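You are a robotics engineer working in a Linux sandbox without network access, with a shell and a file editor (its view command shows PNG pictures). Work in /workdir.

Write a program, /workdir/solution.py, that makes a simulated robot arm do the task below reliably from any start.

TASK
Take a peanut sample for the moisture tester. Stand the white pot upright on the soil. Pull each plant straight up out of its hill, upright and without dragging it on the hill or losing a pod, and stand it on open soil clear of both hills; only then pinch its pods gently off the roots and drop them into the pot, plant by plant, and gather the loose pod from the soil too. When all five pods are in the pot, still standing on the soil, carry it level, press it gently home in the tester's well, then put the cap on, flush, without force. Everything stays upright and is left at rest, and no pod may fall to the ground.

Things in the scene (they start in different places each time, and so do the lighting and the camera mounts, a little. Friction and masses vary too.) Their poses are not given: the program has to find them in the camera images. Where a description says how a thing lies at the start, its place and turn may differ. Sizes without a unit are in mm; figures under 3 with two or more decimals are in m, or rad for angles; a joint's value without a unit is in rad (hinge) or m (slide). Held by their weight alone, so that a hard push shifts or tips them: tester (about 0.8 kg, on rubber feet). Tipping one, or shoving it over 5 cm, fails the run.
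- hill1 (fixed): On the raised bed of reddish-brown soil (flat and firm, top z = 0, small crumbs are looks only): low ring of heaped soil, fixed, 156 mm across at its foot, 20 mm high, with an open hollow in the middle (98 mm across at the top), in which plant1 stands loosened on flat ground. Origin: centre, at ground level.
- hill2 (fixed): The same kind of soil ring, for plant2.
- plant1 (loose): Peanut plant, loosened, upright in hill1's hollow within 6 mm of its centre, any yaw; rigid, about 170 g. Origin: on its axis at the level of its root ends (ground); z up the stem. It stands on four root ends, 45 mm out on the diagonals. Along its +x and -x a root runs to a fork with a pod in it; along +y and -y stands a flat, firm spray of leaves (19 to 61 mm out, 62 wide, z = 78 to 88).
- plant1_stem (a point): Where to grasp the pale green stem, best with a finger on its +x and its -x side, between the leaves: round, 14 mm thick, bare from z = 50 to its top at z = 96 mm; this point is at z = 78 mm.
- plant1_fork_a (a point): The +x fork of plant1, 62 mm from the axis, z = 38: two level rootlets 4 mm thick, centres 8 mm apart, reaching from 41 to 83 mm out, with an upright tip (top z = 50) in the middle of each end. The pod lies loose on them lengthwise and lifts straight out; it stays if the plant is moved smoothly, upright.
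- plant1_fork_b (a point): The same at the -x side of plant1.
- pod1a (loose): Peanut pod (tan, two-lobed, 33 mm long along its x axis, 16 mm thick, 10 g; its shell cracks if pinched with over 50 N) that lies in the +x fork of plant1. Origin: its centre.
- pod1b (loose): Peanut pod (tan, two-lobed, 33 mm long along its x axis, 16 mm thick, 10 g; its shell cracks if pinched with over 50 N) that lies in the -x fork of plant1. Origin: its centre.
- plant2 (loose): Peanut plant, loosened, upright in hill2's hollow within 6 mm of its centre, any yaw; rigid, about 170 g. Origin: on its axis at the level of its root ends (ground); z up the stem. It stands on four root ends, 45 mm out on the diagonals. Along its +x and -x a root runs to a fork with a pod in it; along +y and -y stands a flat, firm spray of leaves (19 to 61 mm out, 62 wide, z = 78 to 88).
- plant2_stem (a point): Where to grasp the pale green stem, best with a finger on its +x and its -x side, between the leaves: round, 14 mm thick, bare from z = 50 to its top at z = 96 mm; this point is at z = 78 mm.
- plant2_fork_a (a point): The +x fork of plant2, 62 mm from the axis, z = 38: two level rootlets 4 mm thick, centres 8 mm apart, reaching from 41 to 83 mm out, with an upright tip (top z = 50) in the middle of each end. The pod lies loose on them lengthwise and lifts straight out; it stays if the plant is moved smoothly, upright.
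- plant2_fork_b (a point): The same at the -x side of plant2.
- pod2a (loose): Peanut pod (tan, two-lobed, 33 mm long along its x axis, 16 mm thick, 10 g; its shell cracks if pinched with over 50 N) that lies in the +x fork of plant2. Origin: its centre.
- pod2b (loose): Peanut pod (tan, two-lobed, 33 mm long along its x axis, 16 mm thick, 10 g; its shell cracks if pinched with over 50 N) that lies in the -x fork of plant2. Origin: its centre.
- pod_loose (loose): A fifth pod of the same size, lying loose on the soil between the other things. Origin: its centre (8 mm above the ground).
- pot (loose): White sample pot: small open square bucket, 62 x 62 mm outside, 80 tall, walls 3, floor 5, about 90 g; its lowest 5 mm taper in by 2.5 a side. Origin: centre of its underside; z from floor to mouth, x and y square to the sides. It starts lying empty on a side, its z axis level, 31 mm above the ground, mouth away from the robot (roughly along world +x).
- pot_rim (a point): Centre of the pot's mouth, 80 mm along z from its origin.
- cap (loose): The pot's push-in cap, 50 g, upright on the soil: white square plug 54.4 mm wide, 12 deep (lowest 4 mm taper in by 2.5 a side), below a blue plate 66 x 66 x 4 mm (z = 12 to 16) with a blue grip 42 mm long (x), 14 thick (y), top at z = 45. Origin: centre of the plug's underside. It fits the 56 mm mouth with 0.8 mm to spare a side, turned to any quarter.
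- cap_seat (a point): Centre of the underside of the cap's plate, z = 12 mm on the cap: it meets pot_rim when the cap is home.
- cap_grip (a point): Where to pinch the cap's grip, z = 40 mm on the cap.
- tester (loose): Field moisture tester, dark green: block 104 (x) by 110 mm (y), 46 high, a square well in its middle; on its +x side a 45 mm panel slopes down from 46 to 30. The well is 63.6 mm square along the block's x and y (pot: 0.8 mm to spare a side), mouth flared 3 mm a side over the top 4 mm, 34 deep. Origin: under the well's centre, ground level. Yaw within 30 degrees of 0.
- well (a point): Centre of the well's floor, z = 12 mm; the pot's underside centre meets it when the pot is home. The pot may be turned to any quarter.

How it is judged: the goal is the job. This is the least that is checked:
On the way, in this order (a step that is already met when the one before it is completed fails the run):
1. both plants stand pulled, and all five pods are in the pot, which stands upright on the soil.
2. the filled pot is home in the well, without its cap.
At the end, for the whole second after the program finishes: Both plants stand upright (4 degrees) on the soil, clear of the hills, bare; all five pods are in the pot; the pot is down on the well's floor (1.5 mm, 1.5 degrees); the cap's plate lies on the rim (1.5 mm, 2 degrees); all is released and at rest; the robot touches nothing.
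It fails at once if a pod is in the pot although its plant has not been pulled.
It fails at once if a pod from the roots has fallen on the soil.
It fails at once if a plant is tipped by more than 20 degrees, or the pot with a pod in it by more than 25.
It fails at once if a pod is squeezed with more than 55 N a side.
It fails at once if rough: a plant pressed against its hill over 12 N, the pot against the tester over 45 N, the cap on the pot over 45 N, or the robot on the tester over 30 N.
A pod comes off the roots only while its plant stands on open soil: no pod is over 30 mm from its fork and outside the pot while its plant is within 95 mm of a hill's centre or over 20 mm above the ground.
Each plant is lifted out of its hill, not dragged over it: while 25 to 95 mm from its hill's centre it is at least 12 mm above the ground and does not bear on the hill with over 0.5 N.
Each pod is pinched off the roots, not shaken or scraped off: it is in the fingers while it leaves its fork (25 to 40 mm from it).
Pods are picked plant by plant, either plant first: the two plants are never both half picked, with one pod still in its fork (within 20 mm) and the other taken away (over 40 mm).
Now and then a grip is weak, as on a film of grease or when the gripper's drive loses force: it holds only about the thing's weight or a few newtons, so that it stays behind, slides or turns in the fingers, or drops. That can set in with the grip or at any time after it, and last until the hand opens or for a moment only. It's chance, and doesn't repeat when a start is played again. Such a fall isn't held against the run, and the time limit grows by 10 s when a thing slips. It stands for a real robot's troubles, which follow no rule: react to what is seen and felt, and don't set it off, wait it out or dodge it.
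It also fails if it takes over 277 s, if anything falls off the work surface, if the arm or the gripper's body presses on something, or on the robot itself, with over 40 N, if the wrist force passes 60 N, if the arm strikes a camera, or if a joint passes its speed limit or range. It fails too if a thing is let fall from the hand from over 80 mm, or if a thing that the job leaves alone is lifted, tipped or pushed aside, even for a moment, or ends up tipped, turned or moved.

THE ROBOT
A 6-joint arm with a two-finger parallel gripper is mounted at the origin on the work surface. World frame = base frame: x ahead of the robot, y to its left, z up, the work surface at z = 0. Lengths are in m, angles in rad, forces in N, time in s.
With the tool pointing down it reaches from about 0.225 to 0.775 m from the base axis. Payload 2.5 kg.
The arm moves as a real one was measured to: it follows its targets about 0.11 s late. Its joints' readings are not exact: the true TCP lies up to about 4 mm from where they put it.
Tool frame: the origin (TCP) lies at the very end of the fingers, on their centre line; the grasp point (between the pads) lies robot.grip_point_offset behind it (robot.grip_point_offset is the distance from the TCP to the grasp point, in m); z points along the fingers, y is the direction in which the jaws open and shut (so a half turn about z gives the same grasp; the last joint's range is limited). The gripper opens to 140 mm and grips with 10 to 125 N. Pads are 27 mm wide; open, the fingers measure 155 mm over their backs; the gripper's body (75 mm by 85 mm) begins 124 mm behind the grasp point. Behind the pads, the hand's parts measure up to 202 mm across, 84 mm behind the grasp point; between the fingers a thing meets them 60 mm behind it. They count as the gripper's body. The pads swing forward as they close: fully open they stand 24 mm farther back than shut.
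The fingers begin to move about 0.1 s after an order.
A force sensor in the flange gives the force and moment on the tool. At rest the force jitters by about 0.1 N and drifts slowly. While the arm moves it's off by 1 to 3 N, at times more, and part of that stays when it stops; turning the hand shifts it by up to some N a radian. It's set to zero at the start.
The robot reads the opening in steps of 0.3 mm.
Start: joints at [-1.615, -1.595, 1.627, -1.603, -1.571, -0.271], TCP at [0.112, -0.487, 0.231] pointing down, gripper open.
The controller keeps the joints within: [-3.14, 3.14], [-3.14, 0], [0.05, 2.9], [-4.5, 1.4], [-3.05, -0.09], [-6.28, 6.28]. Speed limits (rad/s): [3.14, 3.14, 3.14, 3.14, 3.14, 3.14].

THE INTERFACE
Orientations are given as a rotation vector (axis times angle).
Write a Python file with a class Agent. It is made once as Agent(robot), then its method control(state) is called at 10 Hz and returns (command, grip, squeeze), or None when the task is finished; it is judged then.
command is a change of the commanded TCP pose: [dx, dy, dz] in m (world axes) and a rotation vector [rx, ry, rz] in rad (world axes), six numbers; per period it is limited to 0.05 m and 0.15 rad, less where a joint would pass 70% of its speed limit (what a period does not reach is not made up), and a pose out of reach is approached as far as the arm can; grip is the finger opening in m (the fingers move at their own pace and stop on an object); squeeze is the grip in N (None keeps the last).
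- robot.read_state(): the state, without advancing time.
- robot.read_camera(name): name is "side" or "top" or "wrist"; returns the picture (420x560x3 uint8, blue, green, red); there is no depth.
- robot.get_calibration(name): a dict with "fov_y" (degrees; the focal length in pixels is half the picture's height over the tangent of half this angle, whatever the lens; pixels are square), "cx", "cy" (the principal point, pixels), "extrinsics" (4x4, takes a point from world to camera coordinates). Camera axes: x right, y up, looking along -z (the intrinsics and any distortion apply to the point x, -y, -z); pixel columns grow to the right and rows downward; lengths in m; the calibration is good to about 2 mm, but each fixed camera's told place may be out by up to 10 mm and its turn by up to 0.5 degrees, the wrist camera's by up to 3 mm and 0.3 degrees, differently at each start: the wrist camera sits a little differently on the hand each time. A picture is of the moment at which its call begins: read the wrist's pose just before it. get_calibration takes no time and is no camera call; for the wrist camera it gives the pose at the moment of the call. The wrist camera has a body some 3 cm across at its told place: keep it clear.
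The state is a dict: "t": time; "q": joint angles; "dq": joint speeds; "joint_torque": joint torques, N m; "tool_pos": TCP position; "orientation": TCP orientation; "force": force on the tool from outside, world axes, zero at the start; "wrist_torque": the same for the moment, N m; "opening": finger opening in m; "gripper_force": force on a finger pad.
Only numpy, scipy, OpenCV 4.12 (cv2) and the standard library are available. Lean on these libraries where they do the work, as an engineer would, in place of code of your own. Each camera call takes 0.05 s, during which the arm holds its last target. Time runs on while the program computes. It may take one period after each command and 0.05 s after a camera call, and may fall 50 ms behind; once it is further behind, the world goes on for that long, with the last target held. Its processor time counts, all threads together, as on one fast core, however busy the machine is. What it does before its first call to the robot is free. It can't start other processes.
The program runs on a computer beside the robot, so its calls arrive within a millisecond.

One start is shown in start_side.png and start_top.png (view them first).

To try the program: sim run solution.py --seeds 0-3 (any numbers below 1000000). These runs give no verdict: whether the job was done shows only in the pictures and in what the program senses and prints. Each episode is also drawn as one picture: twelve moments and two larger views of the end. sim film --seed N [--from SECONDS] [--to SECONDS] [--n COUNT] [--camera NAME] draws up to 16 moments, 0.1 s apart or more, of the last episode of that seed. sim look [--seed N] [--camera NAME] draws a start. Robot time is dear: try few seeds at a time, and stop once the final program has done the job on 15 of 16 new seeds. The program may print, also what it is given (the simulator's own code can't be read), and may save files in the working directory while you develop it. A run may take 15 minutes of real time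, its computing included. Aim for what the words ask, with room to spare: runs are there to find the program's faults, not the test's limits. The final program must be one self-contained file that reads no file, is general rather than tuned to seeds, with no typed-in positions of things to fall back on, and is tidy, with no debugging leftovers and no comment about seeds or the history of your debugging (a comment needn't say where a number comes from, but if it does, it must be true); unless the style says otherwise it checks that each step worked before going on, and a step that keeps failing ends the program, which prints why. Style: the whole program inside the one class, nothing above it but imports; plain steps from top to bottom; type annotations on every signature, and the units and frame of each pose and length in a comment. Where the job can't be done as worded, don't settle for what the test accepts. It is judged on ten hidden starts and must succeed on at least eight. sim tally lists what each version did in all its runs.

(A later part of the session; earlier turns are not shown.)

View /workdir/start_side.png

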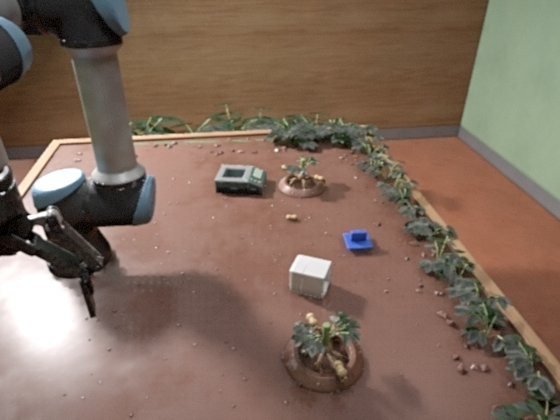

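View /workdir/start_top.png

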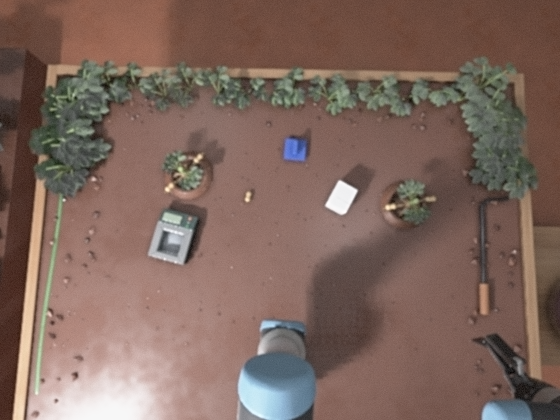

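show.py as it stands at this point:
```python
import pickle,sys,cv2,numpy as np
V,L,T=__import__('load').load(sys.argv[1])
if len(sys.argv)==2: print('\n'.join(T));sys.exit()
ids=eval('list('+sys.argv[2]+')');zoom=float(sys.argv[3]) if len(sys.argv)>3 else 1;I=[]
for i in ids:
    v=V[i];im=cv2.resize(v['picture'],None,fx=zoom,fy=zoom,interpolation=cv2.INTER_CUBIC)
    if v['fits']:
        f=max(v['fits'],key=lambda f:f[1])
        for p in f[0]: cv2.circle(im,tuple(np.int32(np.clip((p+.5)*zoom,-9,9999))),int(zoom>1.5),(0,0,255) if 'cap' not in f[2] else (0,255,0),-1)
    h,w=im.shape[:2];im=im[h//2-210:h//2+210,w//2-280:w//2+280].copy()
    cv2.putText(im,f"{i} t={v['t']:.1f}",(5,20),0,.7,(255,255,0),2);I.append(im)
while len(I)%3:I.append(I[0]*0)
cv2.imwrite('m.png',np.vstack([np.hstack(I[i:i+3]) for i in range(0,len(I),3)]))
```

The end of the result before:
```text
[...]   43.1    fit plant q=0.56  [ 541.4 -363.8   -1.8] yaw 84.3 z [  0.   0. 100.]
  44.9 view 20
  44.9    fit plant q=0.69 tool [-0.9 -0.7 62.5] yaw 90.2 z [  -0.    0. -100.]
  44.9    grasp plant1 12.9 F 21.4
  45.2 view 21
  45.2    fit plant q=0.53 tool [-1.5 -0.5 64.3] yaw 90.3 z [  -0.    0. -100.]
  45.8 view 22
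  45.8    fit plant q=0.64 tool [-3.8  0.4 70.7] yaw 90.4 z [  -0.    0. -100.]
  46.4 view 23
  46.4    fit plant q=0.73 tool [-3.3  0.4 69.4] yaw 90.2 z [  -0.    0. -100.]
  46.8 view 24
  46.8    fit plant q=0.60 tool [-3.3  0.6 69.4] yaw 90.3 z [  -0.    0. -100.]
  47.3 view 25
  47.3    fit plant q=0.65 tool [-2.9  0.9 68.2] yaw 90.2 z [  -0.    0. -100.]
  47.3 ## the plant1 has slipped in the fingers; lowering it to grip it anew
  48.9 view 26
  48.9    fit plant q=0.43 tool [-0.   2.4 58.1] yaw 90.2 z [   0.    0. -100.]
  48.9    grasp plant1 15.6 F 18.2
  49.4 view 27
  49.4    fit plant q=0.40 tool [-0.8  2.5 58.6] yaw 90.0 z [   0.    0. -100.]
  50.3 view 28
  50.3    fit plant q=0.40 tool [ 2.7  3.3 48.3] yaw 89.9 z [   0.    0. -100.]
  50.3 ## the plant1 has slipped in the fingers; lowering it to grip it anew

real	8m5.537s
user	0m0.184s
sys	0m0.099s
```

```bash
cd /workdir; python3 show.py 0 '[8,9,10,13,14,16,18,20,22,25,26,28]' 1.7; python3 show.py 1 | tail -n +24
```

View /workdir/m.png

View /workdir/pics/film_50_1.png

```text
  10.0 view 7
  10.0    fit pot q=0.98 tool [-31.6   0.2   4.8] yaw 180.0 z [ 81.9  -0.  -57.4]
  12.6    feel to 23.5 at 26.7 True maxF [1.4 0.8 4.5]
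  15.9 view 8
  15.9    locate lying pot 0.38 [511.1 139.5  -0.7] -12
  15.9    locate pot 0.68 [512.6 139.5  -0.7] 76
  15.9    fit pot q=0.61  [474.4 146.9  34.1] yaw -13.6 z [ 97.2 -23.6   0. ]
  15.9    fit pot q=0.69  [542.3 133.3   4. ] yaw 165.7 z [-96.9  24.7   0. ]
  15.9    fit pot q=1.00  [511.5 139.6   0. ] yaw 75.8 z [  0.   0. 100.]
  15.9 ## the pot stands upright
  17.1 view 9
  17.1    locate pod 0.88 [495.5 -16.5  -0.4] -0
  17.1    fit pod q=0.83  [495.  -17.4   7.6] yaw -5.8 z [  0.   0. 100.]
  19.7    feel to 3.1 at 3.1 False maxF [1.1 1.  1. ]
  20.1    grasp pod 13.6 F 20.1
  20.5 ## the pod has left the fingers
  23.8 view 10
  23.8    locate plant 0.66 [ 556.  -383.    -0.6] 148
  23.8    fit plant q=0.62  [ 557.3 -385.    -0.6] yaw 146.7 z [  0.   0. 100.]
  25.8 view 11
  25.8    fit plant q=0.51 tool [-0.7 -0.6 60.7] yaw 90.1 z [  -0.    0. -100.]
  25.8    grasp plant2 12.9 F 20.8
  26.2 view 12
  26.2    fit plant q=0.54 tool [-1.9 -0.8 63.6] yaw 89.9 z [  -0.    0. -100.]
  26.7 view 13
  26.7    fit plant q=0.57 tool [-1.  -1.1 61.7] yaw 90.2 z [  -0.    0. -100.]
  27.4 view 14
  27.4    fit plant q=0.53 tool [-2.  -0.2 65.6] yaw 90.2 z [  -0.    0. -100.]
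  27.9 view 15
  27.9    fit plant q=0.57 tool [-2.2  0.  66.1] yaw 90.1 z [  -0.    0. -100.]
  28.4 view 16
  28.4    fit plant q=0.58 tool [-2.2 -0.1 65.8] yaw 90.4 z [  -0.    0. -100.]
  28.9 view 17
  28.9    fit plant q=0.50 tool [-2.4 -0.  66.4] yaw 90.2 z [  -0.    0. -100.]
  29.5 view 18
  29.5    fit plant q=0.50 tool [-2.2 -0.1 66.1] yaw 90.2 z [  -0.    0. -100.]
  30.0 view 19
  30.0    fit plant q=0.47 tool [-2.4 -0.1 66.5] yaw 90.3 z [  -0.    0. -100.]
  32.8    feel to 60.9 at 60.9 False maxF [1.5 1.1 0.8]
  34.2 view 20
  34.2    locate plant 0.68 [ 511.8 -199.9   -0.6] 104
  34.2    fit plant q=0.57  [ 512.4 -199.5   -0.6] yaw 103.6 z [  0.   0. 100.]
  34.2 ## plant2 stands on open soil
  36.5 view 21
  36.5    locate pod 0.82 [ 495.8 -138.2   38.4] 104
  36.5    fit pod q=0.76  [ 495.9 -138.7   46.4] yaw 104.3 z [  0.   0. 100.]
  38.2    feel to 37.4 at 37.4 False maxF [0.6 0.9 0.5]
  38.6    grasp pod 13.9 F 20.0
  42.1 ## pod 1 is in the pot
  43.8 view 22
  43.8    locate pod 0.85 [ 526.  -258.7   38.4] 104
  43.8    fit pod q=0.72  [ 525.5 -258.9   46.4] yaw 104.1 z [  0.   0. 100.]
  45.5    feel to 37.4 at 37.4 False maxF [0.6 0.9 2.2]
  45.9    grasp pod 13.9 F 20.0
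  49.6 ## pod 2 is in the pot
  51.2 view 23
  51.2    locate plant 0.63 [421.  381.   -0.1] 128
  51.2    fit plant q=0.54  [421.3 379.8  -0.1] yaw 129.9 z [  0.   0. 100.]
  53.1 view 24
  53.1    fit plant q=0.67 tool [-1.8 -0.6 63.2] yaw 90.3 z [  -0.    0. -100.]
  53.1    grasp plant1 12.9 F 20.7
  53.5 view 25
  53.5    fit plant q=0.59 tool [-2.  -0.4 63.8] yaw 90.2 z [  -0.    0. -100.]
  54.0 view 26
  54.0    fit plant q=0.61 tool [-2.2 -0.5 65.2] yaw 90.5 z [  -0.    0. -100.]
  54.6 view 27
  54.6    fit plant q=0.72 tool [-2.3 -0.2 66.9] yaw 90.8 z [  -0.    0. -100.]
  55.1 view 28
  55.1    fit plant q=0.67 tool [-2.4  0.6 67.1] yaw 90.6 z [  -0.    0. -100.]
  55.1 ## the plant1 has slipped in the fingers; lowering it to grip it anew
  57.9 view 29
  57.9    locate plant 0.67 [421.4 378.3  -0.1] 84
  57.9    fit plant q=0.53  [421.2 378.3  -0.1] yaw 84.4 z [  0.   0. 100.]
  59.7 view 30
  59.7    fit plant q=0.61 tool [-2.   0.4 65. ] yaw 90.2 z [  -0.    0. -100.]
  59.7    grasp plant1 12.9 F 20.8
  60.2 view 31
  60.2    fit plant q=0.65 tool [-2.   0.2 65.1] yaw 90.3 z [  -0.    0. -100.]
  60.7 view 32
  60.7    fit plant q=0.50 tool [-2.3  0.4 66.1] yaw 90.3 z [  -0.    0. -100.]
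  61.4 view 33
  61.4    fit plant q=0.52 tool [-2.5 -0.  67.1] yaw 90.1 z [  -0.    0. -100.]
  61.7 view 34
  61.7    fit plant q=0.52 tool [-2.6 -0.1 67.4] yaw 90.1 z [  -0.    0. -100.]
  62.3 view 35
  62.3    fit plant q=0.60 tool [-1.2 -0.  63.1] yaw 89.8 z [   0.    0. -100.]
  62.8 view 36
  62.8    fit plant q=0.49 tool [-1.1 -0.4 63.1] yaw 89.9 z [  -0.    0. -100.]
  63.4 view 37
  63.4    fit plant q=0.54 tool [-1.7  1.2 63.5] yaw 90.3 z [  -0.    0. -100.]
  66.2    feel to 58.4 at 58.4 False maxF [1.2 1.5 3.7]
  67.6 view 38
  67.6    locate plant 0.67 [352.3 198.6  -0.1] 68
  67.6    fit plant q=0.59  [352.3 199.3  -0.1] yaw 67.8 z [  0.   0. 100.]
  67.6 ## plant1 stands on open soil
  70.0 view 39
  70.0    locate pod 0.84 [375.7 257.7  38.9] 68
  70.0    fit pod q=0.78  [374.9 257.1  46.9] yaw 67.6 z [  0.   0. 100.]
  71.6    feel to 37.9 at 37.9 False maxF [1.3 0.8 0.8]
  72.0    grasp pod 13.9 F 19.9
  75.2 ## pod 3 is in the pot
  76.4 view 40
  76.4    locate pod 0.84 [327.9 142.9  38.8] 68
  76.4    fit pod q=0.80  [328.  143.2  46.8] yaw 67.5 z [  0.   0. 100.]
  78.1    feel to 37.8 at 37.8 False maxF [0.6 1.9 0.9]
  78.5    grasp pod 13.9 F 19.9
  81.7 ## pod 4 is in the pot
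  83.3 view 41
  83.3    locate pod 0.88 [493.3 -15.2  -0.4] -0
  83.3    fit pod q=0.96  [492.2 -14.9   7.6] yaw -5.1 z [  0.   0. 100.]
  84.7 view 42
  84.7    locate pod 0.88 [492.2 -16.4  -0.4] -0
  84.7    fit pod q=0.89  [492.6 -17.    7.6] yaw -4.7 z [  0.   0. 100.]
  87.1    feel to 3.1 at 3.1 False maxF [0.4 1.  1.8]
  87.5    grasp pod 13.6 F 20.1
  90.7 ## pod 5 is in the pot
  91.8 view 43
  91.8    locate tester 0.72 [642.  210.   -0.1] -28
  91.8    fit tester q=0.60  [642.1 210.1  -3. ] yaw -26.8 z [  0.   0. 100.]
  93.0 view 44
  93.0    locate lying pot 0.34 [511.5 139.6  -0.7] -12
  93.0    locate pot 0.68 [513.  139.6  -0.7] 76
  93.0    fit pot q=0.61  [465.5 151.2  13.4] yaw -13.8 z [ 97.1 -23.8   0. ]
  93.0    fit pot q=0.69  [545.6 131.3  13.5] yaw 165.9 z [-97.   24.4   0. ]
  93.0    fit pot q=1.00  [511.5 139.7   0.1] yaw 75.8 z [  0.   0. 100.]
  94.9 view 45
  94.9    fit pot q=0.96 tool [-0.2  0.2 46.5] yaw 90.1 z [  -0.    0. -100.]
  94.9    grasp pot 61.4 F 21.9
  95.3 view 46
  95.3    fit pot q=0.98 tool [-0.1  0.2 46.4] yaw 90.0 z [   0.    0. -100.]
  95.9 view 47
  95.9    fit pot q=0.98 tool [-0.1  0.1 46.5] yaw 90.1 z [  -0.    0. -100.]
  96.5 view 48
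  96.5    fit pot q=0.98 tool [-0.1  0.1 46.4] yaw 90.2 z [  -0.    0. -100.]
  96.9 view 49
  96.9    fit pot q=0.96 tool [-0.   0.1 46.4] yaw 90.2 z [  -0.    0. -100.]
  97.4 view 50
  97.4    fit pot q=0.98 tool [-0.2  0.3 46.8] yaw 89.9 z [   0.    0. -100.]
  98.0 view 51
  98.0    fit pot q=0.98 tool [-0.1  0.2 46.7] yaw 90.2 z [  -0.    0. -100.]
  98.2 view 52
  98.2    fit pot q=0.98 tool [-0.1  0.2 46.7] yaw 90.2 z [  -0.    0. -100.]
 100.0    feel to 81.7 at 81.7 False maxF [0.5 0.5 0.8]
 101.1    feel to 59.7 at 59.7 False maxF [0.4 0.6 1.2]
 102.3    feel to 50.7 at 56.0 True maxF [1.6 0.8 5.5]
 103.9 view 53
 103.9    locate lying pot 0.03 [542.1 310.1  -1.1] -12
 103.9    locate pot 0.19 [543.1 118.6  -0.5] 60
 103.9    fit pot q=0.98  [642.2 210.   11.4] yaw -26.7 z [  0.   0. 100.]
 103.9    fit pot q=0.10  [502.2 315.1  34.4] yaw -12.6 z [ 97.6 -21.8   0. ]
 103.9    fit pot q=0.08  [576.1 301.3  20.6] yaw 168.2 z [-97.9  20.5   0. ]
 103.9    fit pot q=0.05  [545.9 116.3  -3. ] yaw 61.3 z [  0.   0. 100.]
 103.9 ## the pot is home in the well
 105.3 view 54
 105.3    locate cap 0.92 [613.   21.   -0.7] -0
 105.3    locate cap 0.77 [625.   23.   45.2] -0
 105.3    locate cap 0.60 [627.   23.   79.2] 6
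 105.3    fit cap q=0.98  [612.9  20.2  -0.9] yaw 1.2 z [  0.   0. 100.]
 105.3    fit cap q=0.99  [612.9  20.2  -0.9] yaw 1.2 z [  0.   0. 100.]
 105.3    fit cap q=0.37  [619.7  24.8  56.2] yaw 2.1 z [  0.   0. 100.]
 107.1 view 55
 107.1    fit cap q=0.98 tool [ 0.1  0.3 22.7] yaw 179.6 z [   0.    0. -100.]
 107.1    grasp cap 12.9 F 21.7
 107.5 view 56
 107.5    fit cap q=0.95 tool [ 0.2  0.3 22.8] yaw 179.7 z [   0.    0. -100.]
 108.0 view 57
 108.0    fit cap q=1.00 tool [ 0.3  0.3 22.5] yaw 179.8 z [   0.    0. -100.]
 108.5 view 58
 108.5    fit cap q=1.00 tool [ 0.2  0.1 22.4] yaw 179.9 z [   0.    0. -100.]
 109.0 view 59
 109.0    fit cap q=0.98 tool [ 0.3  0.1 22.3] yaw 179.9 z [   0.    0. -100.]
 109.5 view 60
 109.5    fit cap q=0.95 tool [ 0.2 -0.  22.7] yaw -180.0 z [   0.    0. -100.]
 110.3 view 61
 110.3    fit cap q=0.93 tool [-0.1  0.2 23. ] yaw 179.3 z [   0.    0. -100.]
 110.8 view 62
 110.8    fit cap q=0.96 tool [-0.3  0.2 23.6] yaw 179.9 z [   0.    0. -100.]
 111.1 view 63
 111.1    fit cap q=0.94 tool [-0.4  0.2 23.5] yaw 179.8 z [   0.    0. -100.]
 112.8    feel to 106.9 at 106.9 False maxF [0.9 0.8 1.1]
 112.8    feel to 106.9 at 106.9 False maxF [0. 0. 0.]
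 114.8    feel to 97.9 at 100.3 True maxF [2.4 0.9 8.4]
 115.9 view 64
 115.9    locate cap 0.50 [618.2 234.   -1.6] 66
 115.9    locate cap 0.55 [632.2 214.   44.3] 72
 115.9    locate cap 0.92 [642.2 210.   78.2] 66
 115.9    fit cap q=0.60  [622.1 229.6  10.2] yaw 63.2 z [  0.   0. 100.]
 115.9    fit cap q=0.97  [642.2 210.2  76.9] yaw 63.2 z [  0.   0. 100.]
 115.9    fit cap q=0.97  [642.1 210.2  76.9] yaw 63.2 z [  0.   0. 100.]
 115.9 ## the cap is on
 116.3 ## done: five pods in the capped pot, home in the tester
```

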